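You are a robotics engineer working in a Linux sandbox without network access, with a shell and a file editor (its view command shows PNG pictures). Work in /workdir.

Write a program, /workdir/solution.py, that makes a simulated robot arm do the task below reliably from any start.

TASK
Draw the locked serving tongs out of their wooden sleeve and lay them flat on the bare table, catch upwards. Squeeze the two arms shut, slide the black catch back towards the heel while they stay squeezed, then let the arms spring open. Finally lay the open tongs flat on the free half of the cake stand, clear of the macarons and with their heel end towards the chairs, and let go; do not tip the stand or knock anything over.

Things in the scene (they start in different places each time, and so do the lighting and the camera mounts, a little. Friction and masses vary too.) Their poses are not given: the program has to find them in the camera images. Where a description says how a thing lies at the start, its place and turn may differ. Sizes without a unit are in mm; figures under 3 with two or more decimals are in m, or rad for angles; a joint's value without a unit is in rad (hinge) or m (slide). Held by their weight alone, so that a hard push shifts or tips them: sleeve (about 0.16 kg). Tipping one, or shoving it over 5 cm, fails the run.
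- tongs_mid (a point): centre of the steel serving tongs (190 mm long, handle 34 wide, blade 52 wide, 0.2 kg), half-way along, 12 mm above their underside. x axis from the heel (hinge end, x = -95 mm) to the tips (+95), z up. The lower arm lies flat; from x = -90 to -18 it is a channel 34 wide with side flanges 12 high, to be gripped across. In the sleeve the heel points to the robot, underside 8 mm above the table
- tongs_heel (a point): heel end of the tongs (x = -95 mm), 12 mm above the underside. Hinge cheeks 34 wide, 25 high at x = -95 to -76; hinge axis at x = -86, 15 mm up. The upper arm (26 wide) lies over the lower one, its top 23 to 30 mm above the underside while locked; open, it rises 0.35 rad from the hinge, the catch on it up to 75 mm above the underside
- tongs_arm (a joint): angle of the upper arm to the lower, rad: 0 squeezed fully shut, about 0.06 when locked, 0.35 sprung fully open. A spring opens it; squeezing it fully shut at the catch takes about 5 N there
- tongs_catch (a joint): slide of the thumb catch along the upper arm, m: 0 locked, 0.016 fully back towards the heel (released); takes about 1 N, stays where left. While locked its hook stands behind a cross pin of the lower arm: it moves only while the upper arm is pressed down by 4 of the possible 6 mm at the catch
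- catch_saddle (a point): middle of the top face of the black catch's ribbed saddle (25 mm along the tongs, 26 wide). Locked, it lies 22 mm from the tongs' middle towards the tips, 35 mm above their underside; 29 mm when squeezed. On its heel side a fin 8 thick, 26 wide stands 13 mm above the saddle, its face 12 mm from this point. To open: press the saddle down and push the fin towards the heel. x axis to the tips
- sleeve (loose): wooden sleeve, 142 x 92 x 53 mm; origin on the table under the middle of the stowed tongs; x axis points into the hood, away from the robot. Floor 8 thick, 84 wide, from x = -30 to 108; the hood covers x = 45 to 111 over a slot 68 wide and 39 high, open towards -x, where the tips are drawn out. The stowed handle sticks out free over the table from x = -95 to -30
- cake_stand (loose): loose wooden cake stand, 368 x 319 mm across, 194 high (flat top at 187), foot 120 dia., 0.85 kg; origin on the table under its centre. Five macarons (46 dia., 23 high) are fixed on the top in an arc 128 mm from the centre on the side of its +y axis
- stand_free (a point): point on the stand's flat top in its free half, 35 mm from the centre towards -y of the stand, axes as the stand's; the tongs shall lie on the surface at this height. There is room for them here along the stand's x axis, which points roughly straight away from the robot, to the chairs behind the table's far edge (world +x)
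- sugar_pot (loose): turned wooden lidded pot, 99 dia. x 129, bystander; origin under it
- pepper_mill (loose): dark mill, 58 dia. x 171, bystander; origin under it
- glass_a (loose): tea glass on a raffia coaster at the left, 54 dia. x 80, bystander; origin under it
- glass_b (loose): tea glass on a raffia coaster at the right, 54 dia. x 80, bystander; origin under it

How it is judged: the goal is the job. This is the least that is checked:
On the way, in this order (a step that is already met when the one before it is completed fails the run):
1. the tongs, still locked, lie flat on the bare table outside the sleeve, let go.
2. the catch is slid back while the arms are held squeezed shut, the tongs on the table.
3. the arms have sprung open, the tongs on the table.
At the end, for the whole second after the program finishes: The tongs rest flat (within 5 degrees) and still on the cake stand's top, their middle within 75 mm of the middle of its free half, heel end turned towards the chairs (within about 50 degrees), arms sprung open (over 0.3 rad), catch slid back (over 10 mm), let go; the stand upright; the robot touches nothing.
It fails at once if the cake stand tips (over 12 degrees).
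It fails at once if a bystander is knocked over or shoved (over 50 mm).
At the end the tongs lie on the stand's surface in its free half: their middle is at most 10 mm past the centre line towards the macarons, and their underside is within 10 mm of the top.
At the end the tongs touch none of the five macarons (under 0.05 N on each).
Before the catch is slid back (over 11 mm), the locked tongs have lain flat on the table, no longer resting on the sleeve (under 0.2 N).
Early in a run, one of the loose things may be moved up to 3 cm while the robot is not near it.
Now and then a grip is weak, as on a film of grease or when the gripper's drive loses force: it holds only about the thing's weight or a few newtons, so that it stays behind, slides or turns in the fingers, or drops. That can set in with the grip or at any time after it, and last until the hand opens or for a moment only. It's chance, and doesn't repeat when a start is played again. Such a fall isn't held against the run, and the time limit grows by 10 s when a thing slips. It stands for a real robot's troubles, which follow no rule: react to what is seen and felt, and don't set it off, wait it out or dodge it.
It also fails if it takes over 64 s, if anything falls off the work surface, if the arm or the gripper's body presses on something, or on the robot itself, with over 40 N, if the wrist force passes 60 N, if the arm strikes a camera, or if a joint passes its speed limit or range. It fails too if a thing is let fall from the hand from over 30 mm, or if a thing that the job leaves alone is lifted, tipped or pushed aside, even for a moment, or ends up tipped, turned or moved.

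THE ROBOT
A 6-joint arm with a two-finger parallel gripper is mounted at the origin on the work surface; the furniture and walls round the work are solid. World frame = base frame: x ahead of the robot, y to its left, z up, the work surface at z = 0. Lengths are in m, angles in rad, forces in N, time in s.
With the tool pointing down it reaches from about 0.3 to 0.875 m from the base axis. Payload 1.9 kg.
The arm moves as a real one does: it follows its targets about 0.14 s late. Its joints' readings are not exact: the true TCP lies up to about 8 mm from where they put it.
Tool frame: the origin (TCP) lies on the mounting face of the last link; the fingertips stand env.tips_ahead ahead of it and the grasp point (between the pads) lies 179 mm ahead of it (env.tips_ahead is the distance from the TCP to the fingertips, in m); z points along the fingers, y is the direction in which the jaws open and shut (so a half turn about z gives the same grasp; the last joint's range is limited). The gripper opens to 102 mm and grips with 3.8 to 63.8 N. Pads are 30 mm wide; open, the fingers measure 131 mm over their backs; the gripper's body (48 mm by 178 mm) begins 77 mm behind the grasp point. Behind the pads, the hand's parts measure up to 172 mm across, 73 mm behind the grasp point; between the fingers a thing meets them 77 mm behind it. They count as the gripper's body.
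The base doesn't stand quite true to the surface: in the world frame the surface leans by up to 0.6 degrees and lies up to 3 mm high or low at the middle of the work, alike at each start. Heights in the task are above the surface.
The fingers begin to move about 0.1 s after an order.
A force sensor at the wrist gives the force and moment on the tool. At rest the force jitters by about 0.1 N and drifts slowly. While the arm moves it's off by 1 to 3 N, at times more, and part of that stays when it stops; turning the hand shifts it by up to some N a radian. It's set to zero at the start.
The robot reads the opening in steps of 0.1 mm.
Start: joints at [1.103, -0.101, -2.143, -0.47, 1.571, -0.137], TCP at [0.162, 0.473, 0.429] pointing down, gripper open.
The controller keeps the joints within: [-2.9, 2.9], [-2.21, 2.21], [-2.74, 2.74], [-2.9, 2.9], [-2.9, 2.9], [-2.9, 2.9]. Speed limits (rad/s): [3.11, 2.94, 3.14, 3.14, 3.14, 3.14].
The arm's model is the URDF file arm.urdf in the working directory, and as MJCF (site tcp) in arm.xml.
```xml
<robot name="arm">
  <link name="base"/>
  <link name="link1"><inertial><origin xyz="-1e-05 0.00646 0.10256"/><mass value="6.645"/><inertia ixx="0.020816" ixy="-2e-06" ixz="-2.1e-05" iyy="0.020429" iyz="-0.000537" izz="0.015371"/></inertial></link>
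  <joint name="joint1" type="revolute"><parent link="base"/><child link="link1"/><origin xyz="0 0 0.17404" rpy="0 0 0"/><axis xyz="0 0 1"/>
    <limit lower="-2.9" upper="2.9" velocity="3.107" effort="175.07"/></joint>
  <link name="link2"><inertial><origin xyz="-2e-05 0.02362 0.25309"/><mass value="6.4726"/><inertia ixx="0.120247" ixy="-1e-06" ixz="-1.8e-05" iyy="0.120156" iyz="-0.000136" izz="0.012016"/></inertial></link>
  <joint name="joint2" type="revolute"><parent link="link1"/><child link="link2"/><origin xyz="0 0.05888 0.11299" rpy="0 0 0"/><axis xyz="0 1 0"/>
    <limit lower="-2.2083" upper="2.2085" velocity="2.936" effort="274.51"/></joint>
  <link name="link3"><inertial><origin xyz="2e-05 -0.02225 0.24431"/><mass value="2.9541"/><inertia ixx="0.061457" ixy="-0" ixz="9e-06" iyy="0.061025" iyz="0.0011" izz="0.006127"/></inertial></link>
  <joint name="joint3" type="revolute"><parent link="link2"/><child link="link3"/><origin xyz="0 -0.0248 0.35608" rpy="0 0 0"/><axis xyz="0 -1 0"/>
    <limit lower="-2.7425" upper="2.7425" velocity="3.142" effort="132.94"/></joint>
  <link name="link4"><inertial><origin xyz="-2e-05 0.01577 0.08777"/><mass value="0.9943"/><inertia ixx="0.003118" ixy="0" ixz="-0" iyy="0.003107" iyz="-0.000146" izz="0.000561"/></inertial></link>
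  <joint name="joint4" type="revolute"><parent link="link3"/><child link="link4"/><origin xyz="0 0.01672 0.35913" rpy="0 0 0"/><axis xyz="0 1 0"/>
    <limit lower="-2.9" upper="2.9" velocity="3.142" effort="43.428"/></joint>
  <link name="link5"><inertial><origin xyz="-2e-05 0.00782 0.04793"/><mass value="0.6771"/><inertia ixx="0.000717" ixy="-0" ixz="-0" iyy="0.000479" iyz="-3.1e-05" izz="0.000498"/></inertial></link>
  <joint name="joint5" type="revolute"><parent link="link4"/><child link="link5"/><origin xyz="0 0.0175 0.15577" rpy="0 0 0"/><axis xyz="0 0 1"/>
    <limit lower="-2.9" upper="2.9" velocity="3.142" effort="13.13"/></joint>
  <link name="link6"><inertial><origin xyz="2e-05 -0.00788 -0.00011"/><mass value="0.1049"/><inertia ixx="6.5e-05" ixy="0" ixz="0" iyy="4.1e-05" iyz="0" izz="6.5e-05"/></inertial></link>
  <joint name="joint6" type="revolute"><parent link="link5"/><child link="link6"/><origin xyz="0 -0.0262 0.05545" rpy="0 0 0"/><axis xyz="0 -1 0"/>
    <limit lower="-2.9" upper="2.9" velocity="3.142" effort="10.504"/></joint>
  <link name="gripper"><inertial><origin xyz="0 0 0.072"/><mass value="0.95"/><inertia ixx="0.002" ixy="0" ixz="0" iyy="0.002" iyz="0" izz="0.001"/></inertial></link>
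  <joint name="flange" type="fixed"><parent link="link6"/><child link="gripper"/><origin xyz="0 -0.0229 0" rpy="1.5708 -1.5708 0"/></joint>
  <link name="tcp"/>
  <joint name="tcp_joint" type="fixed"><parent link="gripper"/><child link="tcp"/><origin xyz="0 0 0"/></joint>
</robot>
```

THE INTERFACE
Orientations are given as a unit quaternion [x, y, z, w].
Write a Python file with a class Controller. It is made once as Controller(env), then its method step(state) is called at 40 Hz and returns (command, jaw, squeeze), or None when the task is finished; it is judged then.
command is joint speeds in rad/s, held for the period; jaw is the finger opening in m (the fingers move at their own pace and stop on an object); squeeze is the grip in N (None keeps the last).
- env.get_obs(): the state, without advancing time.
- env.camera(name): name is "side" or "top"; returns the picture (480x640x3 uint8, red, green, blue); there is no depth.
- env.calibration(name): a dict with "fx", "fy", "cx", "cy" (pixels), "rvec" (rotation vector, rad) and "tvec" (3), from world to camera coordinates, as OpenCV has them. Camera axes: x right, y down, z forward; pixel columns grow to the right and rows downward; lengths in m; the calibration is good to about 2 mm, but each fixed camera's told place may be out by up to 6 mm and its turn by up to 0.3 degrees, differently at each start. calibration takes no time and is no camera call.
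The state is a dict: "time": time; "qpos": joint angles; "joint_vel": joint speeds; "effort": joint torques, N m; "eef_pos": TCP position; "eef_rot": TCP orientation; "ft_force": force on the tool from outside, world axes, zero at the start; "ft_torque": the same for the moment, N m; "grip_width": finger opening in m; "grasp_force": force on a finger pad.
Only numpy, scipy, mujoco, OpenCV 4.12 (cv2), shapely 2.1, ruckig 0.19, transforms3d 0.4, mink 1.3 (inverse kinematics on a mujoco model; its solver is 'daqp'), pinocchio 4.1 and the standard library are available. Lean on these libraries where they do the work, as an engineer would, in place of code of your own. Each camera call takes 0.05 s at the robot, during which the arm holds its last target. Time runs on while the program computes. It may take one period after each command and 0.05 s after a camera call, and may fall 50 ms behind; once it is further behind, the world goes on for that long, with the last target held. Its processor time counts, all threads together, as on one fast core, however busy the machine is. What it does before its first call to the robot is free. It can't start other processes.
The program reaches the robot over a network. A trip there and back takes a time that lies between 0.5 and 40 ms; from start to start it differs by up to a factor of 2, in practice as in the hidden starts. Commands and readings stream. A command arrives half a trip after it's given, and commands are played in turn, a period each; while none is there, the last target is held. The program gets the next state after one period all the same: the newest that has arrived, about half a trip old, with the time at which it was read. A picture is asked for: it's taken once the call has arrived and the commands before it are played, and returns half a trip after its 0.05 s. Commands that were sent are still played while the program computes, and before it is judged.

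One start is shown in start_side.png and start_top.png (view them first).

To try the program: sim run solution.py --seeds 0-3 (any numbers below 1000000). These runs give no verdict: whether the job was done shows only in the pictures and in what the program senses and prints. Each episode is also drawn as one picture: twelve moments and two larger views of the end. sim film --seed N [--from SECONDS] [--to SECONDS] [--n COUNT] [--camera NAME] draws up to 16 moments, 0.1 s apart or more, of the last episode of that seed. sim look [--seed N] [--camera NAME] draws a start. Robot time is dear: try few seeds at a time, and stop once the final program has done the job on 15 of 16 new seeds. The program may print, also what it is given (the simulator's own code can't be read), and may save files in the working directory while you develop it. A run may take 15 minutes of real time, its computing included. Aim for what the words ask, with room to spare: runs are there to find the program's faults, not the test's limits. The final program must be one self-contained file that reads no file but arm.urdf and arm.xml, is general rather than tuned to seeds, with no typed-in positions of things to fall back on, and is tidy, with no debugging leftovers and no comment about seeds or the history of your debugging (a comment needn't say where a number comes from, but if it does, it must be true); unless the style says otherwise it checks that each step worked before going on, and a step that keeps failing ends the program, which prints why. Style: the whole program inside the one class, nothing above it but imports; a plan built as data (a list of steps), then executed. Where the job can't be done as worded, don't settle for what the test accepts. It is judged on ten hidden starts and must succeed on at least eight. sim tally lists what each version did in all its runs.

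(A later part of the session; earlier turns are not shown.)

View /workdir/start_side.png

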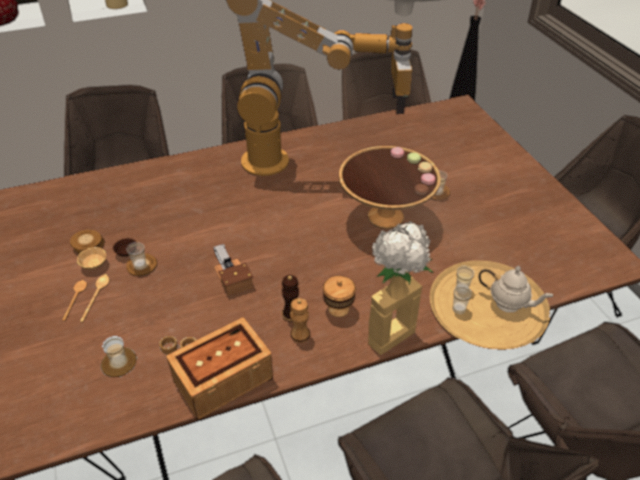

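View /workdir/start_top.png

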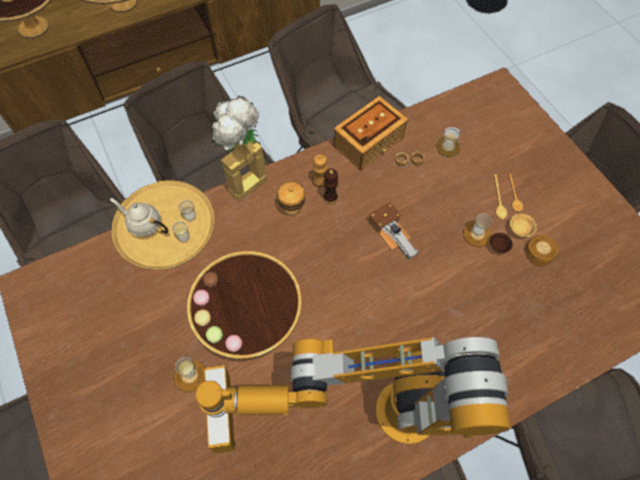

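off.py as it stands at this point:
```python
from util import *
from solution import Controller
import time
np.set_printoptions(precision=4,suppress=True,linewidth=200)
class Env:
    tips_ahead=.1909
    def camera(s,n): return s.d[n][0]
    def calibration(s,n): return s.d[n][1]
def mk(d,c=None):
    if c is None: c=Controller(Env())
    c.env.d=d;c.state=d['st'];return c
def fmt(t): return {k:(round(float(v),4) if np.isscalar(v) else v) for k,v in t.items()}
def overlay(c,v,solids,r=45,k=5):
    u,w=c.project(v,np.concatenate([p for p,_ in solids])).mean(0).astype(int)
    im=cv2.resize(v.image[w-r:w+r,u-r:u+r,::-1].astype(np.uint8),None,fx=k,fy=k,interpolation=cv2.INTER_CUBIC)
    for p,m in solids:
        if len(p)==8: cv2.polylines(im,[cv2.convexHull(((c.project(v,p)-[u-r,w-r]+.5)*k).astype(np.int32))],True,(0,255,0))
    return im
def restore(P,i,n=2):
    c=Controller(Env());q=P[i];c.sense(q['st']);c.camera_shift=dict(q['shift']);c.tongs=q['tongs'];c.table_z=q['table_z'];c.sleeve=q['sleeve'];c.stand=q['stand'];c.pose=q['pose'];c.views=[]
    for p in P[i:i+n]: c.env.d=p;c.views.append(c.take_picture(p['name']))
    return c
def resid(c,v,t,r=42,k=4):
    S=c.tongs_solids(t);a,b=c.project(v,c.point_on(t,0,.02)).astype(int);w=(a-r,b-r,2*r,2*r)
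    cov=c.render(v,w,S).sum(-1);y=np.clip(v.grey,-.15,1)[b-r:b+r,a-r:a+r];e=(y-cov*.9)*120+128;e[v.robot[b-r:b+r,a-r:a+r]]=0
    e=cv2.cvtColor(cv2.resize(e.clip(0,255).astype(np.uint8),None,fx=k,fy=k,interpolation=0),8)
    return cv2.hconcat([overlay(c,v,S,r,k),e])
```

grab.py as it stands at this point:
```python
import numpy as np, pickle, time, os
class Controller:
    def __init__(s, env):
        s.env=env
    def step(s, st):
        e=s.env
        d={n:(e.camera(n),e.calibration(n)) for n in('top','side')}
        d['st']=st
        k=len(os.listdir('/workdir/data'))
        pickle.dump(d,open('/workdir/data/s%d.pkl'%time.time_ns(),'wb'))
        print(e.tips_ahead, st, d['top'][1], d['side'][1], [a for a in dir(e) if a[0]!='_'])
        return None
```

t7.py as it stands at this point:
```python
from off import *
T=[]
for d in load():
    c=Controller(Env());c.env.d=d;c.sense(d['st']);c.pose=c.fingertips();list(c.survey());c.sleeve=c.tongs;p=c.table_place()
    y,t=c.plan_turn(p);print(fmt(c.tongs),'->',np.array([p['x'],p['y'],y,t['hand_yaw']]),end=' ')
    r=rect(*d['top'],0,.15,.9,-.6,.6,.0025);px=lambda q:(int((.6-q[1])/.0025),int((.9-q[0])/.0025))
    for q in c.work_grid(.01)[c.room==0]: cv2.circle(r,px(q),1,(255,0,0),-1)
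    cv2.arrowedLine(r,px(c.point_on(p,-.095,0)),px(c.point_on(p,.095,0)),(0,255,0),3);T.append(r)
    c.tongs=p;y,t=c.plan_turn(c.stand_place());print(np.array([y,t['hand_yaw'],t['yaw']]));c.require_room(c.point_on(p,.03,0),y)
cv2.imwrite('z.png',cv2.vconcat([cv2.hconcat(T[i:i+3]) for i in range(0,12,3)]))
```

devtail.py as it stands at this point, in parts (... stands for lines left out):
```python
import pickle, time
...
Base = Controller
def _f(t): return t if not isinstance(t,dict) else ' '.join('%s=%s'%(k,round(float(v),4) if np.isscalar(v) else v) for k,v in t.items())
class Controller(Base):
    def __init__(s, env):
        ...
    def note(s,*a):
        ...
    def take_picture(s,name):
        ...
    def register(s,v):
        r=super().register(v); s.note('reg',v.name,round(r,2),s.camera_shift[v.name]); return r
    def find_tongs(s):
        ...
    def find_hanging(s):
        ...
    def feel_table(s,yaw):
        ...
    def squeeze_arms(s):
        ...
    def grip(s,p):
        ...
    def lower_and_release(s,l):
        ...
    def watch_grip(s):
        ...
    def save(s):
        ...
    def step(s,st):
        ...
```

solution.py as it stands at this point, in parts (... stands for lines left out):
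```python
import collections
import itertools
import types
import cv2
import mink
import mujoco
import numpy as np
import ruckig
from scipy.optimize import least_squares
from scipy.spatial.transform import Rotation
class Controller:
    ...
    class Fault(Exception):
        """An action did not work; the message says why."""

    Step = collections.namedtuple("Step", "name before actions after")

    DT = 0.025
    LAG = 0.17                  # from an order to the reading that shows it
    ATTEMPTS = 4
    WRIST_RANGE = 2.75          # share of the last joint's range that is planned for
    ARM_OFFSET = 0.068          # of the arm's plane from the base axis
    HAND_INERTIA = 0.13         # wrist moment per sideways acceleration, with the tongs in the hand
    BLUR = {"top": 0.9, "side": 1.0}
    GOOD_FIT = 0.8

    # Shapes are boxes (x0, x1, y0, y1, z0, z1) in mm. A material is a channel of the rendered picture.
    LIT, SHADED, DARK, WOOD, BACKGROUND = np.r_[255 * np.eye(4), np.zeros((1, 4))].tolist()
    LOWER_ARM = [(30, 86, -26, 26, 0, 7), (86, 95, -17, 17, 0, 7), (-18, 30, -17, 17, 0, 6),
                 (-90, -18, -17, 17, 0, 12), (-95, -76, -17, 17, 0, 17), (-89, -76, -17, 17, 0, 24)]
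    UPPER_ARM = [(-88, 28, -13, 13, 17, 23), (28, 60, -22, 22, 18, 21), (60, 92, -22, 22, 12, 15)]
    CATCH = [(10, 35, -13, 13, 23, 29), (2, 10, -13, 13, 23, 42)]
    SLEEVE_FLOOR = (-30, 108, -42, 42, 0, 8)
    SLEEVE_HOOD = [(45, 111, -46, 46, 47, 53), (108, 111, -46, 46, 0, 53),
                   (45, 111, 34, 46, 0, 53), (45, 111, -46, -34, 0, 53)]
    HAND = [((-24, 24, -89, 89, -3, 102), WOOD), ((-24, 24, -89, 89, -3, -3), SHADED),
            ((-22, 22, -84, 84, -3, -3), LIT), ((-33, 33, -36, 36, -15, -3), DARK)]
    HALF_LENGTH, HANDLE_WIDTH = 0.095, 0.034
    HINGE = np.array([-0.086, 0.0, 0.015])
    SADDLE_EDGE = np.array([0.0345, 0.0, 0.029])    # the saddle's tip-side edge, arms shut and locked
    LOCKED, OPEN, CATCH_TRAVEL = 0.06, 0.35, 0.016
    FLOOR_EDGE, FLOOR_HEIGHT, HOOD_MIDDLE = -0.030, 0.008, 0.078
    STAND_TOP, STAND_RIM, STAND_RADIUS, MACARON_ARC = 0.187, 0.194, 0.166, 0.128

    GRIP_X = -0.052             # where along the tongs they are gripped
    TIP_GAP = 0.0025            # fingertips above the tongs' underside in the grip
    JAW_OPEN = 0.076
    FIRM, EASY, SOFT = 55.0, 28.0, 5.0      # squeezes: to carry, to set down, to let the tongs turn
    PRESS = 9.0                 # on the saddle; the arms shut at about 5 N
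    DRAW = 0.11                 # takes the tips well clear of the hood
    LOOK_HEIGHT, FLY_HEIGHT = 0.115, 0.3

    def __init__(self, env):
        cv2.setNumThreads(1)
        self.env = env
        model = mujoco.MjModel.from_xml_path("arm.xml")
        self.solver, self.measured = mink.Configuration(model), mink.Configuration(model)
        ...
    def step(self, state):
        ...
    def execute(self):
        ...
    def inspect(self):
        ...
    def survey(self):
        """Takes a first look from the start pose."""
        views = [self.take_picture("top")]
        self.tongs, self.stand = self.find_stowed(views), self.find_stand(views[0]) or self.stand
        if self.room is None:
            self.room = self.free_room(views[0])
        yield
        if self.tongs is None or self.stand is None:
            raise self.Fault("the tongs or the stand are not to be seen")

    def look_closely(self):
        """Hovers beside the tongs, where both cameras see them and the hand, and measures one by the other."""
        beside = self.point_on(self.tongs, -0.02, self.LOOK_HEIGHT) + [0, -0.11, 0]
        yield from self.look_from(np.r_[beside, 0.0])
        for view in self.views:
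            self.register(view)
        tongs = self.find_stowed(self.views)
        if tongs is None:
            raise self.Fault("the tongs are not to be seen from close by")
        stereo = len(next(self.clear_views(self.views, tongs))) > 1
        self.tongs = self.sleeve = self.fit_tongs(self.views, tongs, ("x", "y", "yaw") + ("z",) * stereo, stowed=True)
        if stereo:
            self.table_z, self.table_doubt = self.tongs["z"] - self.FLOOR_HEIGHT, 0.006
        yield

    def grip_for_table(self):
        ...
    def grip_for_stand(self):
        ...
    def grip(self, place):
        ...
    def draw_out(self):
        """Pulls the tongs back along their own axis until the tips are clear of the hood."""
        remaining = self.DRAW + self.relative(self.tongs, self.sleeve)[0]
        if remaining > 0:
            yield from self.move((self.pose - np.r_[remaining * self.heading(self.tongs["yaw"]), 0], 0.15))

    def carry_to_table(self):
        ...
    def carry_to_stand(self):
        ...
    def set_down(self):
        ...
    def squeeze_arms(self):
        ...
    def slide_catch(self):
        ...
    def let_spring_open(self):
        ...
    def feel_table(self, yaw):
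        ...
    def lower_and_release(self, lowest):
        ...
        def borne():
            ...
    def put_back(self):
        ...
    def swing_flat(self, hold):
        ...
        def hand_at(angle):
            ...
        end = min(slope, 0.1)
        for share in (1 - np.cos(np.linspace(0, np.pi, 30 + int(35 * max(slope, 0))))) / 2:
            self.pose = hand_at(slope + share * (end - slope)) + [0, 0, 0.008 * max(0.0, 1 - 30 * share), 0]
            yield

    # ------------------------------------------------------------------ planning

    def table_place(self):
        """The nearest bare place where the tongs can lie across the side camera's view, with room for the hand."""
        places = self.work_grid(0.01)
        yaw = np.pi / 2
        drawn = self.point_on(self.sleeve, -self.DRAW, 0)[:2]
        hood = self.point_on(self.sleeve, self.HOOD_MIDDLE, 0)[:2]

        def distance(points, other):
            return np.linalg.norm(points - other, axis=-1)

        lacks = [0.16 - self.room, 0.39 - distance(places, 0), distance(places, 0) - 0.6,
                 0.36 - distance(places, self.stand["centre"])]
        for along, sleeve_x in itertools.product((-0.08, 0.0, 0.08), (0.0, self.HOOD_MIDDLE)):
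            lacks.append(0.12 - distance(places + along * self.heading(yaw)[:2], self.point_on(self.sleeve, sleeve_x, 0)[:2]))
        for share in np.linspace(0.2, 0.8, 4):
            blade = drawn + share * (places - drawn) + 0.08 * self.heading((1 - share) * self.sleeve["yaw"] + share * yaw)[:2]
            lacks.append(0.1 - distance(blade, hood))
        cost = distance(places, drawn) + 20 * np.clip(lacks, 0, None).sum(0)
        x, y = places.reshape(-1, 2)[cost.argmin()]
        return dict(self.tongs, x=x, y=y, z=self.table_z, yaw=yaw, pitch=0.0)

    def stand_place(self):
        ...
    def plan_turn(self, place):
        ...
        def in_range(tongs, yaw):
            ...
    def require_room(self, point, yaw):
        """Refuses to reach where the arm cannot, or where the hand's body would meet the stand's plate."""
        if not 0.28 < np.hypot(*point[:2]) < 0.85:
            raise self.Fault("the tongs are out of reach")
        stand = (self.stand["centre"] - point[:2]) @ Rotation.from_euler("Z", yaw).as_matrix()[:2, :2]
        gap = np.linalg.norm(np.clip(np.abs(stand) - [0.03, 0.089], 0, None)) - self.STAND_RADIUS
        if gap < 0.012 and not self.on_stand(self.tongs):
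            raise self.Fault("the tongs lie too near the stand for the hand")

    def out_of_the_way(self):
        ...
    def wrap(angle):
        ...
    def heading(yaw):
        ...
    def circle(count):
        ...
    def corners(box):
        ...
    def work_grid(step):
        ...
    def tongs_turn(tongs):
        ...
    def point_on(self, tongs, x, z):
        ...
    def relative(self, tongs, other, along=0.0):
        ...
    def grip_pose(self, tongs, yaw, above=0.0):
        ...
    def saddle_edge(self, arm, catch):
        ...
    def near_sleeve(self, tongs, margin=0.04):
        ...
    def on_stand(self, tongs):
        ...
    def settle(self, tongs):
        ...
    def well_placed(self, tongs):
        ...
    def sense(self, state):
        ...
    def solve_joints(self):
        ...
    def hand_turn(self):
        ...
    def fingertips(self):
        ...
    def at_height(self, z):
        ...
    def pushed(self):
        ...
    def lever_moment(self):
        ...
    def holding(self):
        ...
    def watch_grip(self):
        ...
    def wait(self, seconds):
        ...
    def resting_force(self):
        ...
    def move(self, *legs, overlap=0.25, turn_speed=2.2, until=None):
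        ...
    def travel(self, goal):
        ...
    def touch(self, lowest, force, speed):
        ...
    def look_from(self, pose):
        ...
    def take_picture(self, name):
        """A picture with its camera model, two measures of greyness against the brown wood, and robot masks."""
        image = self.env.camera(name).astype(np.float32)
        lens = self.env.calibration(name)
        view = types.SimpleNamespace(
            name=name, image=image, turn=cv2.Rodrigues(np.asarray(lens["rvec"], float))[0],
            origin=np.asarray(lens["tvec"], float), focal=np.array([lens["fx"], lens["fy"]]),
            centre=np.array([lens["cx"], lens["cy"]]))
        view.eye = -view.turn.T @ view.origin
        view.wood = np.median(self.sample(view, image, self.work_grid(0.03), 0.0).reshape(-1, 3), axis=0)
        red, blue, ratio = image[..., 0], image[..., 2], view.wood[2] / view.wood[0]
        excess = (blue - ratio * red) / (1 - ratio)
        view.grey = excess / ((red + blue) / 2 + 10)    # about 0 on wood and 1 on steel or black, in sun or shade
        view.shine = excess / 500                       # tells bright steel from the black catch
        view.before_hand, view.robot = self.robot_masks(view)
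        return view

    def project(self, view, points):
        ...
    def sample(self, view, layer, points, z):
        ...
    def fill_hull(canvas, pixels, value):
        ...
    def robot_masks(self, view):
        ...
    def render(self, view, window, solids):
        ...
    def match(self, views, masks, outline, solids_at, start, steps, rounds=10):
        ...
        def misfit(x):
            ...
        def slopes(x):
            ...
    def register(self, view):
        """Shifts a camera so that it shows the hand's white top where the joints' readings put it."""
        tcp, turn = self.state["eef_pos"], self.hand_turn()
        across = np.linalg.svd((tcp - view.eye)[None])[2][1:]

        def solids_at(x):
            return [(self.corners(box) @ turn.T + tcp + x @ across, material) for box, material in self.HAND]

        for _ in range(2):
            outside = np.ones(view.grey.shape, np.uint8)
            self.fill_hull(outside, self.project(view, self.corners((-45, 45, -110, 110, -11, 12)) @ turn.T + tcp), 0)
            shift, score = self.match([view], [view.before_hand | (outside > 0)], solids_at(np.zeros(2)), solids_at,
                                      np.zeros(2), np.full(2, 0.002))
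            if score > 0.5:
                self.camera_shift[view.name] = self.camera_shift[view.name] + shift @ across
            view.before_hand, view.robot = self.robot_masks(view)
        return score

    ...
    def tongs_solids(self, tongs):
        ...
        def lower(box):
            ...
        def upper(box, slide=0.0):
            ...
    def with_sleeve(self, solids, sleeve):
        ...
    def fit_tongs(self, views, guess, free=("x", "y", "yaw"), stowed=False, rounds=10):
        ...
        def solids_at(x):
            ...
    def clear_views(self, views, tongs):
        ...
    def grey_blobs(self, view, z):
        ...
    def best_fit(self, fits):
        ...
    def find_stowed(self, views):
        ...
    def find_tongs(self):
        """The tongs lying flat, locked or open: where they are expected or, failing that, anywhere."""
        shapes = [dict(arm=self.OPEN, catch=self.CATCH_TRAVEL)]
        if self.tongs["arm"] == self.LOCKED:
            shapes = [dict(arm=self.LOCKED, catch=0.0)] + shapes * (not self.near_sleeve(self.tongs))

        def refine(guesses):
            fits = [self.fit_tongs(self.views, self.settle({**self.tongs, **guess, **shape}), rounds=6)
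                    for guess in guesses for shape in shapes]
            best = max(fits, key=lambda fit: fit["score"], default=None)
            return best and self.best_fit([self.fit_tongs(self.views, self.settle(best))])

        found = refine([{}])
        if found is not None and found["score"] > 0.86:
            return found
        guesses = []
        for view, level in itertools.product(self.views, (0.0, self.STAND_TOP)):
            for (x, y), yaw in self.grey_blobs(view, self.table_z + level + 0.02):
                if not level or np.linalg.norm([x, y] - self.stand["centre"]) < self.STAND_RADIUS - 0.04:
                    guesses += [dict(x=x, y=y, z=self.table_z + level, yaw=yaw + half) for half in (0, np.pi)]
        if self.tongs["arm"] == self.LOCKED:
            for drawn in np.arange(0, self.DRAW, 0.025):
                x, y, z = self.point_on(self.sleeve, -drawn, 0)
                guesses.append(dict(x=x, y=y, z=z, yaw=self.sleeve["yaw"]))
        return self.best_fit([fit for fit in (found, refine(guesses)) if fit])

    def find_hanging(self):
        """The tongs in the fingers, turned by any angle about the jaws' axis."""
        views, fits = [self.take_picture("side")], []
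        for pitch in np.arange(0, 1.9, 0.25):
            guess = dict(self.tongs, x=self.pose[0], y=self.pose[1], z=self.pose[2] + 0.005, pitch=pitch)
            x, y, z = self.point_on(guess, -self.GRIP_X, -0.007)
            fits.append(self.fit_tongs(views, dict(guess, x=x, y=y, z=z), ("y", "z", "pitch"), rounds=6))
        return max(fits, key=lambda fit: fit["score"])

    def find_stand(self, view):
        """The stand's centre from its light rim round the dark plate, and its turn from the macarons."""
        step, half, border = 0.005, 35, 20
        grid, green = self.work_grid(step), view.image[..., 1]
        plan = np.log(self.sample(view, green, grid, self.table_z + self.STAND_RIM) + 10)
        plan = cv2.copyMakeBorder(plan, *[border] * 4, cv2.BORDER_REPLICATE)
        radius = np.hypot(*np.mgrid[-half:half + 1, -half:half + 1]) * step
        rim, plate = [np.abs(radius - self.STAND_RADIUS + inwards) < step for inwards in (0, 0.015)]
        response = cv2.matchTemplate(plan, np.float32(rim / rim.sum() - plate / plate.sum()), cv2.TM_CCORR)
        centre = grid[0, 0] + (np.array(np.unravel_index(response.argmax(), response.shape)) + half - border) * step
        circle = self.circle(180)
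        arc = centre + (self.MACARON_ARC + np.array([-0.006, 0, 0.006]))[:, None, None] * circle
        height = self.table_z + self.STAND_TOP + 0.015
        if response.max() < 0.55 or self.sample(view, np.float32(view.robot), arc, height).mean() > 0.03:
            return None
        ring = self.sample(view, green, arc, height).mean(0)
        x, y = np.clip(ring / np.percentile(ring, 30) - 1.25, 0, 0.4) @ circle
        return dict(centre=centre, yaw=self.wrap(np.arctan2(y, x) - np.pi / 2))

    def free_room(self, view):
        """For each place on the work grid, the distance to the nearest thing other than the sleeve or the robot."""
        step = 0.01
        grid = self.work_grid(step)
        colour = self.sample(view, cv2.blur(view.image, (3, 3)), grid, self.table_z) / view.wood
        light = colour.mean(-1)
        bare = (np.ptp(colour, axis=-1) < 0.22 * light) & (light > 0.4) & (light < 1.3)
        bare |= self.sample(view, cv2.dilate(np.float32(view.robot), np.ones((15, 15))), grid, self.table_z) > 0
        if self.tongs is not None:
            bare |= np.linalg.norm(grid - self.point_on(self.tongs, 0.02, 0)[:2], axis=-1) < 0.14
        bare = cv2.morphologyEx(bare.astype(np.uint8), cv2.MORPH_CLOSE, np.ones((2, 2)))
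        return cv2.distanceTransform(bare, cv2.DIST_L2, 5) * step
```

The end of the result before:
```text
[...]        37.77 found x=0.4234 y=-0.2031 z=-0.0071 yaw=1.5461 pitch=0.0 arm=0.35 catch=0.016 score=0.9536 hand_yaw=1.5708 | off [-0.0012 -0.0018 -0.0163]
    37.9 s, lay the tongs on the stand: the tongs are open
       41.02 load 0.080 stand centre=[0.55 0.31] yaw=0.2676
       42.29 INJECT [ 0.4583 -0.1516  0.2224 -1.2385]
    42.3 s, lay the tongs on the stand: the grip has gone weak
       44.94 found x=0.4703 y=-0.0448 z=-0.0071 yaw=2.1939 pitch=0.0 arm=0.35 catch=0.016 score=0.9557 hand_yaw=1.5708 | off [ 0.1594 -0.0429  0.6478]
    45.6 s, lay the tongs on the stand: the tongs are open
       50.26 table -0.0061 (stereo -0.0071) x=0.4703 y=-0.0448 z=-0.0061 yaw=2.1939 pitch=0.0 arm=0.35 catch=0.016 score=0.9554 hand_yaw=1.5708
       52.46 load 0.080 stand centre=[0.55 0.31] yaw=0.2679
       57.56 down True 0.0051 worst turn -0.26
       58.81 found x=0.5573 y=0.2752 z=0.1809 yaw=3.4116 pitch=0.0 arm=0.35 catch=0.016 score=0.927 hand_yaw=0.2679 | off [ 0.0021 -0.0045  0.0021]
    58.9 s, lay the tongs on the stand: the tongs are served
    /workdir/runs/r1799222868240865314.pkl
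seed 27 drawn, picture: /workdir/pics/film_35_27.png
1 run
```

```bash
cd /workdir; cat > t12.py <<'E'
from off import *
L,P,N=pickle.load(open('runs/r1799222767765541858.pkl','rb'));c=restore(P,0,1);v=c.views[0]
print(list(c.grey_blobs(v,.025)),c.find_stand(v),c.find_stowed([v]));c.GOOD_FIT=0;print(c.find_stowed([v]))
a=np.ascontiguousarray(v.image[...,::-1].astype(np.uint8));cv2.drawContours(a,cv2.findContours(v.robot.astype(np.uint8),0,1)[0],-1,(0,255,0))
b=cv2.cvtColor((v.grey*200+40).clip(0,255).astype(np.uint8),8);T=[cv2.hconcat([a,b])];row=[]
for f in('r1799222787834857226','r1799222266246470695'):
    L,P,N=pickle.load(open('runs/%s.pkl'%f,'rb'));i=[k for k in range(1,len(P)) if P[k]['name']==P[k-1]['name']=='side'][0];c=restore(P,i,1);t=c.find_hanging();print(fmt(t));row.append(resid(c,c.views[0],t,40))
T.append(cv2.hconcat(row));row=[]
for f in('r1799222679803074446','r1799222868240865314'):
    L,P,N=pickle.load(open('runs/%s.pkl'%f,'rb'));c=restore(P,1);v=c.views[0];a=np.ascontiguousarray(v.image[...,::-1].astype(np.uint8));cv2.drawContours(a,cv2.findContours(v.robot.astype(np.uint8),0,1)[0],-1,(0,255,0));row.append(cv2.resize(a[140:380,280:600],None,fx=2,fy=2))
T.append(cv2.hconcat(row))
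cv2.imwrite('z.png',cv2.vconcat(T))
E
python t12.py
```

View /workdir/z.png

```text
[(array([ 0.5305, -0.4011]), np.float64(-2.9896741448512882))] None {'x': np.float64(0.5508864983958817), 'y': np.float64(-0.4016556661828006), 'z': 0.008, 'yaw': np.float64(0.15606551533895063), 'pitch': 0.0, 'arm': 0.06, 'catch': 0.0, 'score': np.float64(0.9387766438467996)}
{'x': np.float64(0.5508864983958817), 'y': np.float64(-0.4016556661828006), 'z': 0.008, 'yaw': np.float64(0.15606551533895063), 'pitch': 0.0, 'arm': 0.06, 'catch': 0.0, 'score': np.float64(0.9387766438467996)}
{'x': 0.4738, 'y': -0.3312, 'z': 0.1146, 'yaw': 1.5898, 'pitch': 1.6669, 'arm': 0.35, 'catch': 0.016, 'score': 0.2834, 'hand_yaw': 1.5708}
{'x': 0.508, 'y': -0.3103, 'z': 0.1251, 'yaw': 1.5502, 'pitch': 1.7671, 'arm': 0.35, 'catch': 0.016, 'score': 0.8175, 'hand_yaw': 1.5708}
```

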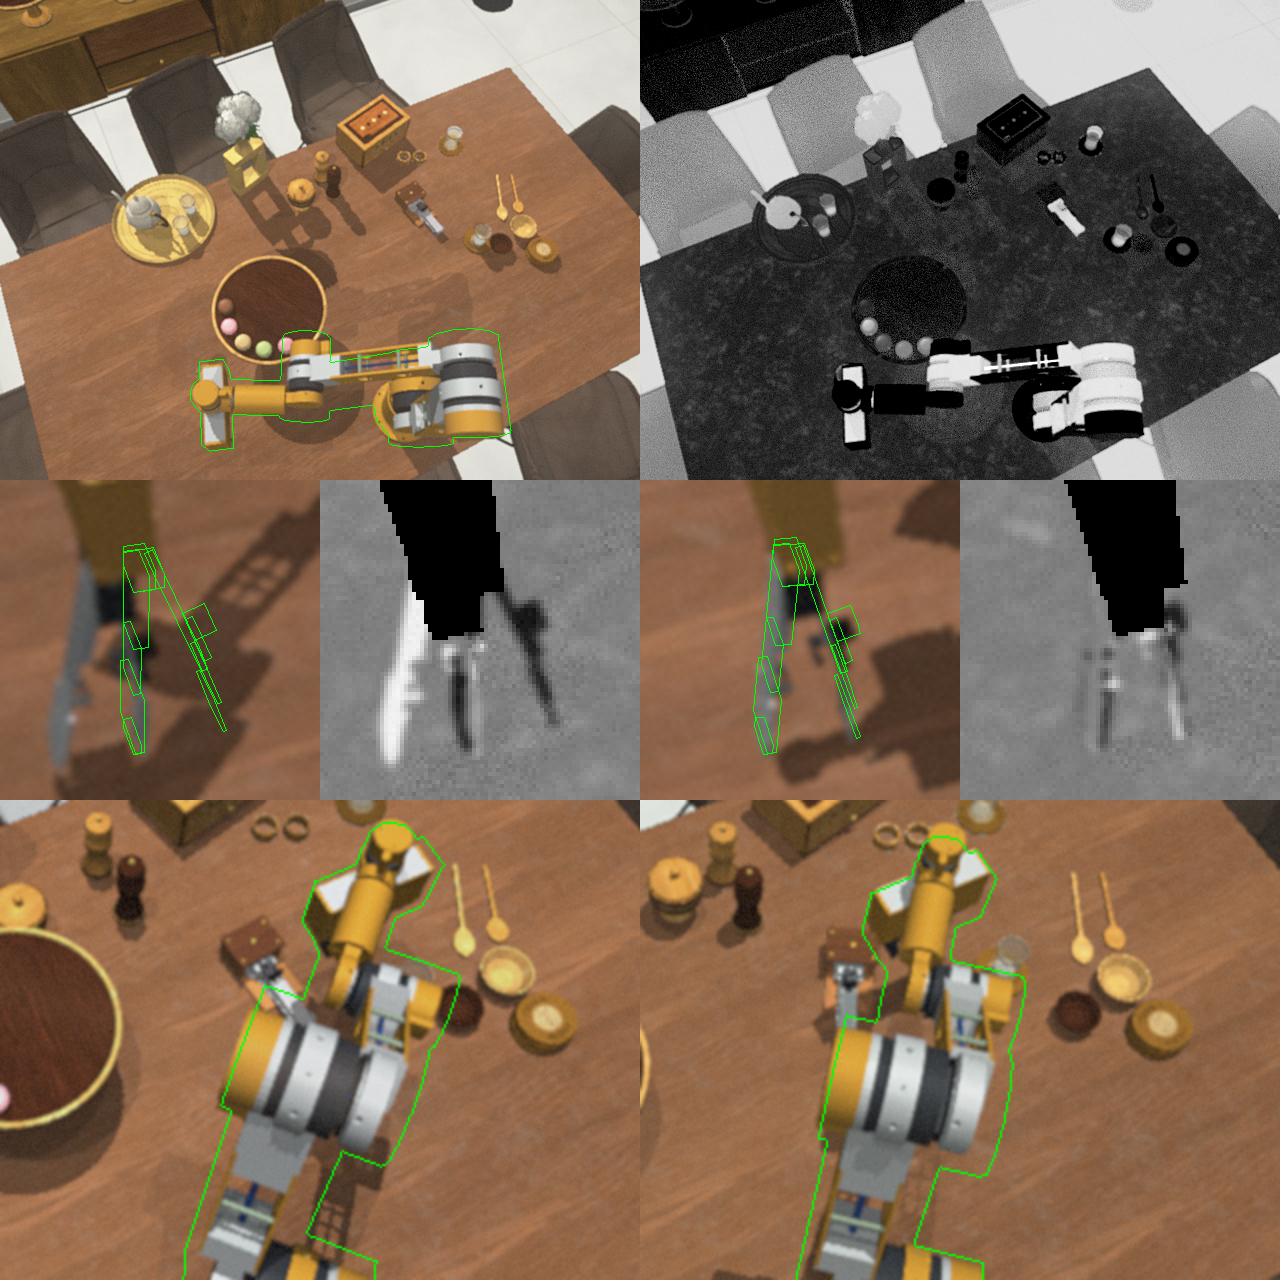

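```bash
cd /workdir; python - <<'E'
s=open('solution.py').read()
def rep(a,b):
    global s
    assert s.count(a)==1,a
    s=s.replace(a,b)
rep('''        if response.max() < 0.55 or self.sample(view, np.float32(view.robot), arc, height).mean() > 0.03:
            return None
        ring = self.sample(view, green, arc, height).mean(0)
        x, y = np.clip(ring / np.percentile(ring, 30) - 1.25, 0, 0.4) @ circle
        return dict(centre=centre, yaw=self.wrap(np.arctan2(y, x) - np.pi / 2))
''','''        hidden = self.sample(view, np.float32(view.robot), arc, height).max(0)
        if response.max() < 0.4 or (self.stand is not None and hidden.mean() > self.stand["hidden"] + 0.02):
            return self.stand
        ring = self.sample(view, green, arc, height).mean(0)
        x, y = ((1 - hidden) * np.clip(ring / np.percentile(ring, 30) - 1.25, 0, 0.4)) @ circle
        return dict(centre=centre, yaw=self.wrap(np.arctan2(y, x) - np.pi / 2), hidden=hidden.mean())
''')
rep('''and its turn from the macarons."""''','''and its turn from the macarons.

        What was known is kept if this view shows less of the stand.
        """''')
s=s.replace(" or self.stand\n","\n")
rep('''        for pitch in np.arange(0, 1.9, 0.25):''','''        for pitch, gripped_at in itertools.product(np.arange(0, 1.9, 0.3), (0.007, 0.022, 0.037)):''')
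rep("-self.GRIP_X, -0.007)","-self.GRIP_X, -gripped_at)")
rep('''            bare |= np.linalg.norm(grid - self.point_on(self.tongs, 0.02, 0)[:2], axis=-1) < 0.14
''','''            own = np.zeros(view.grey.shape, np.uint8)
            for points, _ in self.with_sleeve(self.tongs_solids(self.tongs), self.tongs):
                self.fill_hull(own, self.project(view, points), 1)
            bare |= self.sample(view, cv2.dilate(own, np.ones((11, 11))), grid, self.table_z) > 0
''')
open('solution.py','w').write(s)
E
sed -i '/print(/d' grab.py; sim run grab.py --seeds 100-139 > /dev/null; cat > t7.py <<'E'
from off import *
T=[]
L,P,N=pickle.load(open('runs/r1799222767765541858.pkl','rb'))
for d in load()[12:]+[P[0]]:
    c=Controller(Env());c.env.d=d;c.sense(d['st']);c.pose=c.fingertips();list(c.survey());c.sleeve=t=c.tongs;p=c.table_place()
    y,tt=c.plan_turn(p);rm=lambda q:c.room[int(round((q[0]-.15)/.01)),int(round((q[1]+.6)/.01))]
    g=c.point_on(t,c.GRIP_X,0);st=(c.stand['centre']-g[:2])@c.tongs_turn(t)[:2,:2];gap=np.linalg.norm(np.clip(np.abs(st)-[.03,.089],0,None))-.166
    k=min(rm(c.point_on(t,-a,0)) for a in np.arange(.05,.21,.01))
    print(len(T),np.array([t['x'],t['y'],t['yaw'],t['score']]).round(2),c.stand['centre'],np.array([c.stand['yaw'],c.stand['hidden']]).round(2),'gap %.3f heelroom %.3f'%(gap,k),np.array([p['x'],p['y'],rm([p['x'],p['y']])]).round(2))
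    r=rect(*d['top'],0,.15,.9,-.6,.6,.003)[:250,:400].copy();px=lambda q:(int((.6-q[1])/.003),int((.9-q[0])/.003))
    for q in c.work_grid(.01)[c.room==0]: r[px(q)[::-1] if max(px(q)[0]-399,px(q)[1]-249)<=0 else (0,0)]=(255,0,0)
    cv2.arrowedLine(r,px(c.point_on(p,-.095,0)),px(c.point_on(p,.095,0)),(0,255,0),2);cv2.line(r,px(c.point_on(t,-.095,0)),px(c.point_on(t,-.205,0)),(0,255,255),2);cv2.putText(r,str(len(T)),(5,20),0,.7,(255,255,255),2);T.append((min(k,gap+.03),r))
T=[r for _,r in sorted(T,key=lambda a:a[0])][:16]
cv2.imwrite('z.png',cv2.vconcat([cv2.hconcat(T[i:i+4]) for i in range(0,16,4)]))
E
python t7.py; python t12.py | tail -2
```

```text
0 [ 0.47 -0.2  -0.01  0.95] [0.495 0.135] [-0.33  0.  ] gap 0.081 heelroom 0.260 [ 0.35 -0.2   0.27]
1 [ 0.6  -0.31  0.51  0.94] [0.585 0.335] [0.05 0.  ] gap 0.413 heelroom 0.064 [ 0.48 -0.32  0.16]
2 [ 0.5  -0.25 -0.2   0.93] [0.445 0.175] [-0.34  0.  ] gap 0.159 heelroom 0.160 [ 0.38 -0.23  0.18]
3 [ 0.59 -0.3  -0.05  0.94] [0.545 0.24 ] [0.6 0. ] gap 0.284 heelroom 0.160 [ 0.47 -0.3   0.16]
4 [ 0.49 -0.31 -0.68  0.96] [0.51  0.215] [0.23 0.  ] gap 0.237 heelroom 0.172 [ 0.37 -0.24  0.22]
5 [ 0.64 -0.24 -0.2   0.95] [0.67  0.115] [-0.17  0.  ] gap 0.096 heelroom 0.092 [ 0.5  -0.24  0.16]
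6 [ 0.52 -0.15 -0.25  0.95] [0.575 0.31 ] [0.43 0.  ] gap 0.200 heelroom 0.320 [ 0.4  -0.12  0.33]
7 [ 0.56 -0.31 -0.24  0.96] [0.59  0.125] [-0.01  0.  ] gap 0.178 heelroom 0.194 [ 0.44 -0.29  0.19]
8 [ 0.5  -0.28 -0.14  0.95] [0.43 0.21] [0.16 0.07] gap 0.224 heelroom 0.214 [ 0.38 -0.25  0.25]
9 [ 0.52 -0.31 -0.05  0.94] [0.49  0.135] [0.02 0.  ] gap 0.191 heelroom 0.160 [ 0.4  -0.31  0.17]
10 [ 0.53 -0.19  0.42  0.94] [0.625 0.195] [-0.15  0.  ] gap 0.176 heelroom 0.176 [ 0.41 -0.23  0.2 ]
11 [ 0.52 -0.29  0.33  0.95] [0.495 0.27 ] [0.34 0.  ] gap 0.320 heelroom 0.130 [ 0.39 -0.32  0.16]
12 [ 0.64 -0.22  0.04  0.95] [0.47 0.3 ] [0.04 0.  ] gap 0.274 heelroom 0.210 [ 0.51 -0.22  0.23]
13 [ 0.5  -0.36 -0.14  0.95] [0.485 0.235] [-0.2  0. ] gap 0.333 heelroom 0.080 [ 0.38 -0.27  0.16]
14 [ 0.46 -0.41  0.14  0.93] [0.44 0.28] [0.1 0. ] gap 0.436 heelroom 0.070 [ 0.33 -0.33  0.17]
15 [ 0.55 -0.18  0.03  0.96] [0.53  0.115] [-0.27  0.  ] gap 0.040 heelroom 0.170 [ 0.42 -0.23  0.23]
16 [ 0.49 -0.24  0.29  0.95] [0.55 0.18] [-0.11  0.  ] gap 0.194 heelroom 0.182 [ 0.37 -0.28  0.18]
17 [ 0.53 -0.21 -0.39  0.95] [0.66  0.125] [-0.01  0.  ] gap 0.107 heelroom 0.242 [ 0.42 -0.17  0.27]
18 [ 0.62 -0.18 -0.53  0.95] [0.645 0.22 ] [0.15 0.  ] gap 0.120 heelroom 0.174 [ 0.5  -0.13  0.24]
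19 [ 0.62 -0.23 -0.19  0.95] [0.5  0.16] [-0.32  0.  ] gap 0.130 heelroom 0.202 [ 0.5  -0.21  0.21]
20 [ 0.53 -0.37 -0.28  0.94] [0.6   0.255] [0.2 0. ] gap 0.366 heelroom 0.072 [ 0.41 -0.27  0.16]
21 [ 0.52 -0.27  0.29  0.95] [0.55  0.335] [0.45 0.  ] gap 0.362 heelroom 0.226 [ 0.4  -0.3   0.24]
22 [ 0.55 -0.39 -0.14  0.94] [0.555 0.155] [-0.09  0.  ] gap 0.285 heelroom 0.100 [ 0.42 -0.32  0.16]
23 [ 0.53 -0.22 -0.43  0.94] [0.495 0.16 ] [-0.62  0.  ] gap 0.095 heelroom 0.172 [ 0.41 -0.19  0.22]
24 [ 0.65 -0.12  0.41  0.94] [0.61  0.205] [-0.29  0.  ] gap 0.090 heelroom 0.168 [ 0.53 -0.17  0.23]
25 [ 0.54 -0.13 -0.31  0.95] [0.505 0.215] [-0.13  0.  ] gap 0.073 heelroom 0.312 [ 0.42 -0.14  0.29]
26 [ 0.61 -0.15  0.47  0.94] [0.5   0.235] [0.02 0.  ] gap 0.156 heelroom 0.200 [ 0.49 -0.2   0.25]
27 [ 0.55 -0.25  0.09  0.95] [0.63 0.22] [0.2 0. ] gap 0.234 heelroom 0.162 [ 0.43 -0.26  0.17]
28 [ 0.5  -0.33 -0.14  0.94] [0.435 0.36 ] [0.1 0. ] gap 0.420 heelroom 0.150 [ 0.38 -0.31  0.16]
29 [ 0.58 -0.34  0.2   0.93] [0.49 0.33] [0.18 0.  ] gap 0.420 heelroom 0.132 [ 0.45 -0.33  0.17]
30 [ 0.55 -0.28 -0.15  0.95] [0.615 0.275] [0.07 0.  ] gap 0.302 heelroom 0.174 [ 0.42 -0.26  0.18]
31 [ 0.48 -0.19  0.26  0.92] [0.47  0.195] [0.28 0.  ] gap 0.137 heelroom 0.228 [ 0.36 -0.22  0.23]
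32 [ 0.61 -0.2   0.32  0.93] [0.625 0.2  ] [0.37 0.  ] gap 0.162 heelroom 0.220 [ 0.5  -0.24  0.25]
33 [ 0.55 -0.26 -0.22  0.95] [0.51 0.13] [0.25 0.  ] gap 0.117 heelroom 0.192 [ 0.43 -0.23  0.2 ]
34 [ 0.52 -0.36  0.15  0.94] [0.43 0.17] [0.23 0.  ] gap 0.281 heelroom 0.050 [ 0.4  -0.27  0.16]
35 [ 0.47 -0.24  0.45  0.95] [0.57 0.2 ] [-0.4  0. ] gap 0.234 heelroom 0.182 [ 0.36 -0.28  0.2 ]
36 [ 0.48 -0.34  0.12  0.94] [0.51  0.215] [0.08 0.  ] gap 0.303 heelroom 0.102 [ 0.36 -0.3   0.16]
37 [ 0.48 -0.31 -0.25  0.95] [0.55  0.325] [0.41 0.  ] gap 0.375 heelroom 0.140 [ 0.36 -0.27  0.16]
38 [ 0.65 -0.22  0.21  0.95] [0.61  0.275] [-0.09  0.  ] gap 0.247 heelroom 0.250 [ 0.53 -0.25  0.27]
39 [ 0.5  -0.15  0.06  0.95] [0.52 0.15] [-0.38  0.  ] gap 0.049 heelroom 0.270 [ 0.39 -0.19  0.24]
40 [ 0.55 -0.4   0.16  0.94] [0.4   0.245] [0.36 0.11] gap 0.407 heelroom 0.040 [ 0.43 -0.31  0.17]
{'x': 0.4747, 'y': -0.3788, 'z': 0.1155, 'yaw': 1.5898, 'pitch': 1.8443, 'arm': 0.35, 'catch': 0.016, 'score': 0.8725, 'hand_yaw': 1.5708}
{'x': 0.5076, 'y': -0.3111, 'z': 0.12, 'yaw': 1.5502, 'pitch': 1.7608, 'arm': 0.35, 'catch': 0.016, 'score': 0.8378, 'hand_yaw': 1.5708}
```

View /workdir/z.png

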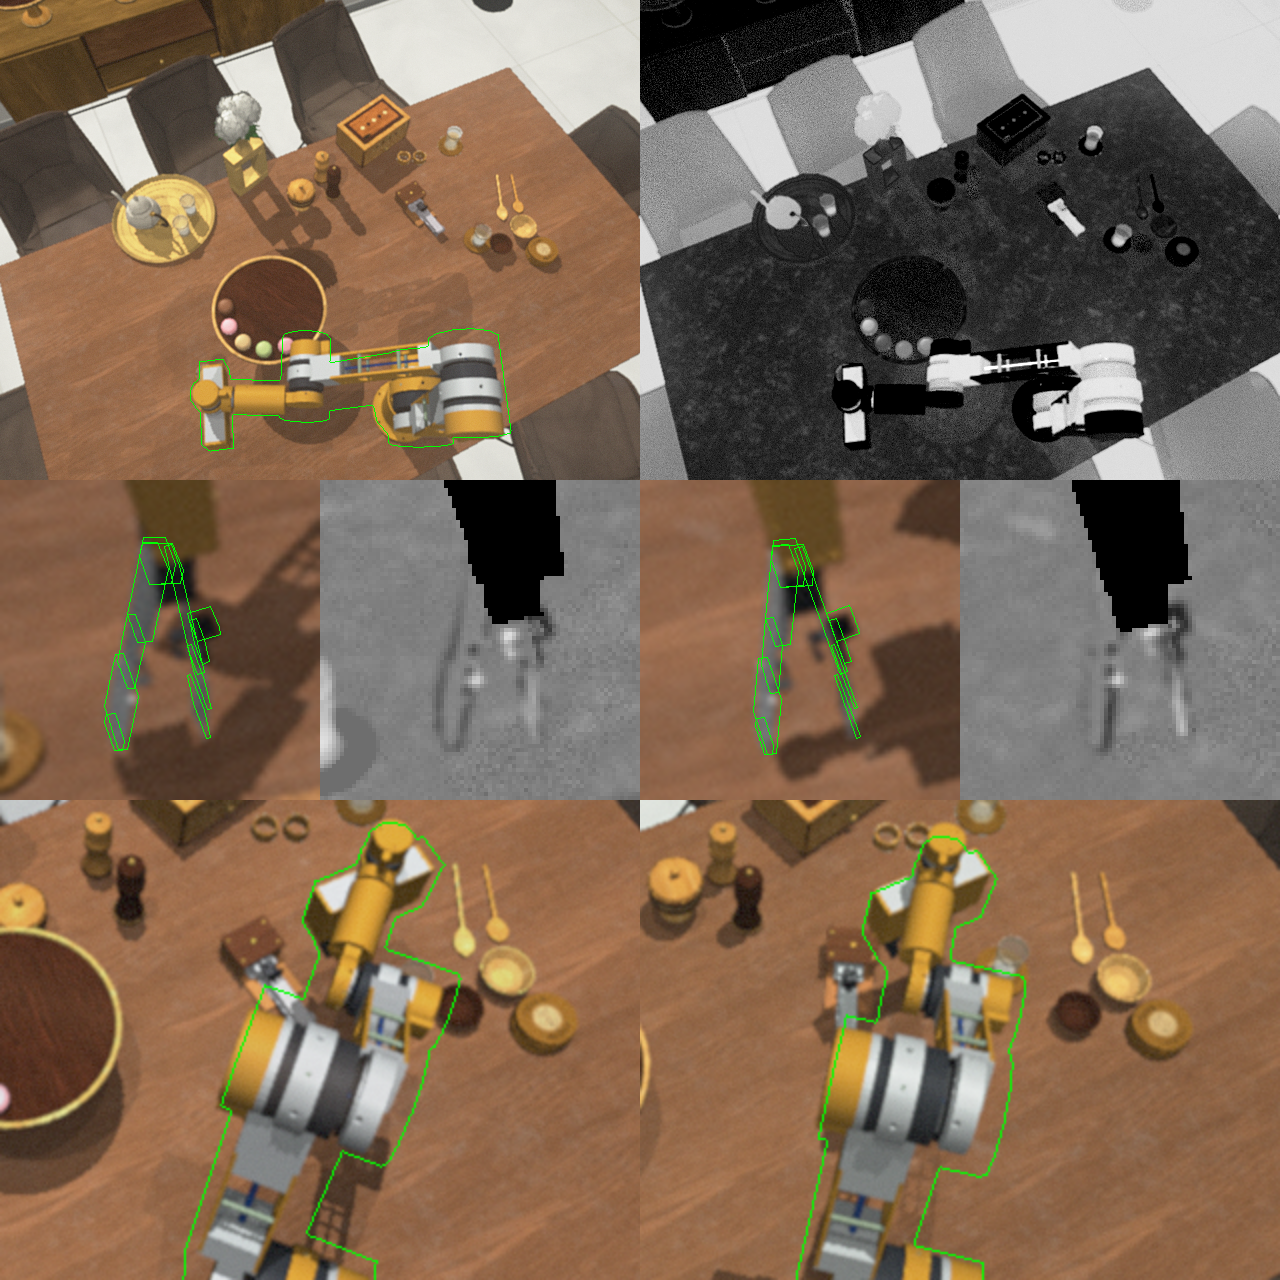

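```bash
cd /workdir; python - <<'E'
s=open('solution.py').read()
def rep(a,b):
    global s
    assert s.count(a)==1,a
    s=s.replace(a,b)
rep("    DRAW = 0.11                 # takes the tips well clear of the hood\n","    SHORT_DRAW, FULL_DRAW = 0.075, 0.11     # the tips leave the hood after 0.05\n    ROOM_STEP = 0.01\n")
rep("remaining = self.DRAW +","remaining = self.draw_length() +")
rep("self.point_on(self.sleeve, -self.DRAW, 0)","self.point_on(self.sleeve, -self.draw_length(), 0)")
rep("np.arange(0, self.DRAW, 0.025)","np.arange(0, self.FULL_DRAW, 0.025)")
rep("places = self.work_grid(0.01)","places = self.work_grid(self.ROOM_STEP)")
rep('''        step = 0.01
        grid = self.work_grid(step)
''','''        grid = self.work_grid(self.ROOM_STEP)
''')
rep("cv2.DIST_L2, 5) * step","cv2.DIST_L2, 5) * self.ROOM_STEP")
rep('''    def table_place(self):''','''    def draw_length(self):
        """The full draw, or less where something stands behind the heel."""
        grid = self.work_grid(self.ROOM_STEP)
        for length in np.linspace(self.FULL_DRAW, self.SHORT_DRAW, 8):
            heel = self.point_on(self.sleeve, -self.HALF_LENGTH - length, 0)[:2]
            if self.room.flat[np.linalg.norm(grid - heel, axis=-1).argmin()] > 0.05:
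                break
        return length

    def table_place(self):''')
rep("if gap < 0.012 and","if gap < 0.005 and")
rep('''        for view in self.views:
            self.register(view)
''','''        if not any([self.register(view) for view in self.views]):
            raise self.Fault("neither camera shows the hand")
''')
rep('''where the joints' readings put it."""''','''where the joints' readings put it; True if seen."""''')
rep('''            view.before_hand, view.robot = self.robot_masks(view)
        return score
''','''            view.before_hand, view.robot = self.robot_masks(view)
        return score > 0.5
''')
rep("    WRIST_RANGE = 2.75          # share of the last joint's range that is planned for","    WRIST_RANGE = 2.75          # the last joint is planned to stay within this")
open('solution.py','w').write(s)
s=open('devtail.py').read()
s=s.replace("round(r,2),s.camera","r,s.camera");open('devtail.py','w').write(s)
E
cat solution.py devtail.py > dev.py; sim run dev.py --seeds 25,113-115 | grep -v picture
```

```text
seed 25: ran (39.07 s, 0.36 s of it while the program computed)
  peaks (forces smoothed over 0.04 s; joint_speed as a share of its limit): {'wrist_N': 10.61, 'joint_speed': 0.72}
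  printed:
       4.03 reg top True [-0.0002  0.0004 -0.0004]
       4.03 reg side True [-0.0017  0.0092  0.0022]
    4.3 s, find the tongs and the stand: the tongs are stowed
       9.18 table -0.0089 (stereo -0.0061) x=0.554 y=-0.4056 z=-0.0009 yaw=0.1316 pitch=0.0 arm=0.06 catch=0.0 score=0.9272
       11.47 load 0.102 stand centre=[0.415 0.235] yaw=0.5627 hidden=0.0
       16.40 down True 0.0052 worst turn -0.19
       17.68 found x=0.4029 y=-0.316 z=-0.0089 yaw=1.5718 pitch=0.0 arm=0.06 catch=0.0 score=0.9654 hand_yaw=1.5708 | off [-0.006  -0.0029  0.001 ]
    17.9 s, draw the tongs out and lay them on the table: the tongs are locked
       23.12 shut: table -0.0083 (was -0.0089)
       28.02 found x=0.4039 y=-0.3273 z=-0.0083 yaw=1.5858 pitch=0.0 arm=0.35 catch=0.016 score=0.9503 hand_yaw=1.5708 | off [-0.0043 -0.001   0.014 ]
    28.2 s, unlock the tongs: the tongs are open
       31.35 load 0.102 stand centre=[0.42  0.235] yaw=0.5681 hidden=0.0
       36.33 down True 0.0102 worst turn -0.15
       37.58 found x=0.439 y=0.2024 z=0.1787 yaw=3.5334 pitch=0.0 arm=0.35 catch=0.016 score=0.926 hand_yaw=0.4 | off [ 0.0018 -0.002  -0.0082]
    37.7 s, lay the tongs on the stand: the tongs are served
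    /workdir/runs/r1799223115176615733.pkl
seed 113: ran (40.56 s, 0.35 s of it while the program computed)
  peaks (forces smoothed over 0.04 s; joint_speed as a share of its limit): {'wrist_N': 9.62, 'joint_speed': 0.67}
  printed:
       3.95 reg top True [0.0068 0.0016 0.002 ]
       3.95 reg side True [-0.0001 -0.0122 -0.0005]
    4.3 s, find the tongs and the stand: the tongs are stowed
       11.63 table -0.0079 (stereo 0.0000) x=0.4904 y=-0.3643 z=0.0001 yaw=-0.1471 pitch=0.0 arm=0.06 catch=0.0 score=0.9321
       13.81 load 0.105 stand centre=[0.5  0.23] yaw=-0.2141 hidden=0.0
       18.71 down True 0.0081 worst turn -1.84
       19.96 found x=0.3702 y=-0.2751 z=-0.0079 yaw=1.5706 pitch=0.0 arm=0.06 catch=0.0 score=0.9709 hand_yaw=1.5708 | off [-0.0051 -0.0002 -0.0002]
    20.1 s, draw the tongs out and lay them on the table: the tongs are locked
       24.02 shut: table -0.0075 (was -0.0079)
       28.93 found x=0.3707 y=-0.2857 z=-0.0075 yaw=1.5843 pitch=0.0 arm=0.35 catch=0.016 score=0.9571 hand_yaw=1.5708 | off [-0.0035 -0.0004  0.0137]
    29.1 s, unlock the tongs: the tongs are open
       32.23 load 0.085 stand centre=[0.495 0.225] yaw=-0.1982 hidden=0.0
       37.81 down True 0.0048 worst turn -0.16
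       39.08 found x=0.4897 y=0.1885 z=0.1795 yaw=2.9483 pitch=0.0 arm=0.35 catch=0.016 score=0.9158 hand_yaw=2.9434 | off [-0.002  -0.0031  0.0049]
    39.2 s, lay the tongs on the stand: the tongs are served
    /workdir/runs/r1799223115406598747.pkl
seed 114: ran (42.23 s, 0.34 s of it while the program computed)
  peaks (forces smoothed over 0.04 s; joint_speed as a share of its limit): {'wrist_N': 10.63, 'joint_speed': 0.72}
  printed:
       4.08 reg top True [-0.0061 -0.0071  0.0018]
       4.08 reg side True [-0.004   0.002   0.0052]
    4.4 s, find the tongs and the stand: the tongs are stowed
       11.88 table -0.0083 (stereo 0.0000) x=0.4645 y=-0.4028 z=-0.0003 yaw=0.096 pitch=0.0 arm=0.06 catch=0.0 score=0.9393
       14.05 load 0.102 stand centre=[0.44 0.25] yaw=0.0784 hidden=0.0
       18.93 down True 0.0072 worst turn -0.18
       20.18 found x=0.3498 y=-0.3298 z=-0.0083 yaw=1.566 pitch=0.0 arm=0.06 catch=0.0 score=0.9655 hand_yaw=1.5708 | off [ 0.0002  0.0002 -0.0048]
    20.3 s, draw the tongs out and lay them on the table: the tongs are locked
       25.58 shut: table -0.0081 (was -0.0083)
       30.48 found x=0.3504 y=-0.3412 z=-0.0081 yaw=1.5797 pitch=0.0 arm=0.35 catch=0.016 score=0.9477 hand_yaw=1.5708 | off [-0.0043 -0.0006  0.0137]
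    30.7 s, unlock the tongs: the tongs are open
       33.85 load 0.080 stand centre=[0.45 0.26] yaw=0.0956 hidden=0.0
       39.55 down True 0.0055 worst turn -0.16
       40.80 found x=0.4548 y=0.2243 z=0.1789 yaw=3.2401 pitch=0.0 arm=0.35 catch=0.016 score=0.9253 hand_yaw=0.0956 | off [-0.0014 -0.004   0.0029]
    40.9 s, lay the tongs on the stand: the tongs are served
    /workdir/runs/r1799223115480011323.pkl
seed 115: ran (39.1 s, 0.44 s of it while the program computed)
  peaks (forces smoothed over 0.04 s; joint_speed as a share of its limit): {'wrist_N': 11.38, 'joint_speed': 0.73}
  printed:
       3.72 reg top True [-0.0006 -0.0049  0.0019]
       3.72 reg side True [ 0.003   0.0013 -0.0034]
    4.0 s, find the tongs and the stand: the tongs are stowed
       8.87 table -0.0065 (stereo -0.0036) x=0.5511 y=-0.1755 z=0.0015 yaw=0.0082 pitch=0.0 arm=0.06 catch=0.0 score=0.942
       11.17 load 0.099 stand centre=[0.51 0.1 ] yaw=-0.2932 hidden=0.0
       16.32 down True 0.0058 worst turn -0.21
       17.59 found x=0.4234 y=-0.2575 z=-0.0065 yaw=1.5608 pitch=0.0 arm=0.06 catch=0.0 score=0.9637 hand_yaw=1.5708 | off [-0.0075 -0.0034 -0.01  ]
    17.8 s, draw the tongs out and lay them on the table: the tongs are locked
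       23.12 shut: table -0.0077 (was -0.0065)
       28.02 found x=0.422 y=-0.2683 z=-0.0077 yaw=1.5647 pitch=0.0 arm=0.35 catch=0.016 score=0.9525 hand_yaw=1.5708 | off [-0.0038  0.0012  0.004 ]
    28.2 s, unlock the tongs: the tongs are open
       31.34 load 0.094 stand centre=[0.515 0.105] yaw=-0.2831 hidden=0.0
       36.37 down True 0.0058 worst turn -0.18
       37.62 found x=0.5063 y=0.0691 z=0.1793 yaw=2.8567 pitch=0.0 arm=0.35 catch=0.016 score=0.9256 hand_yaw=-0.2831 | off [-0.0017 -0.0031 -0.0019]
    37.8 s, lay the tongs on the stand: the tongs are served
    /workdir/runs/r1799223115210993469.pkl
4 run
```

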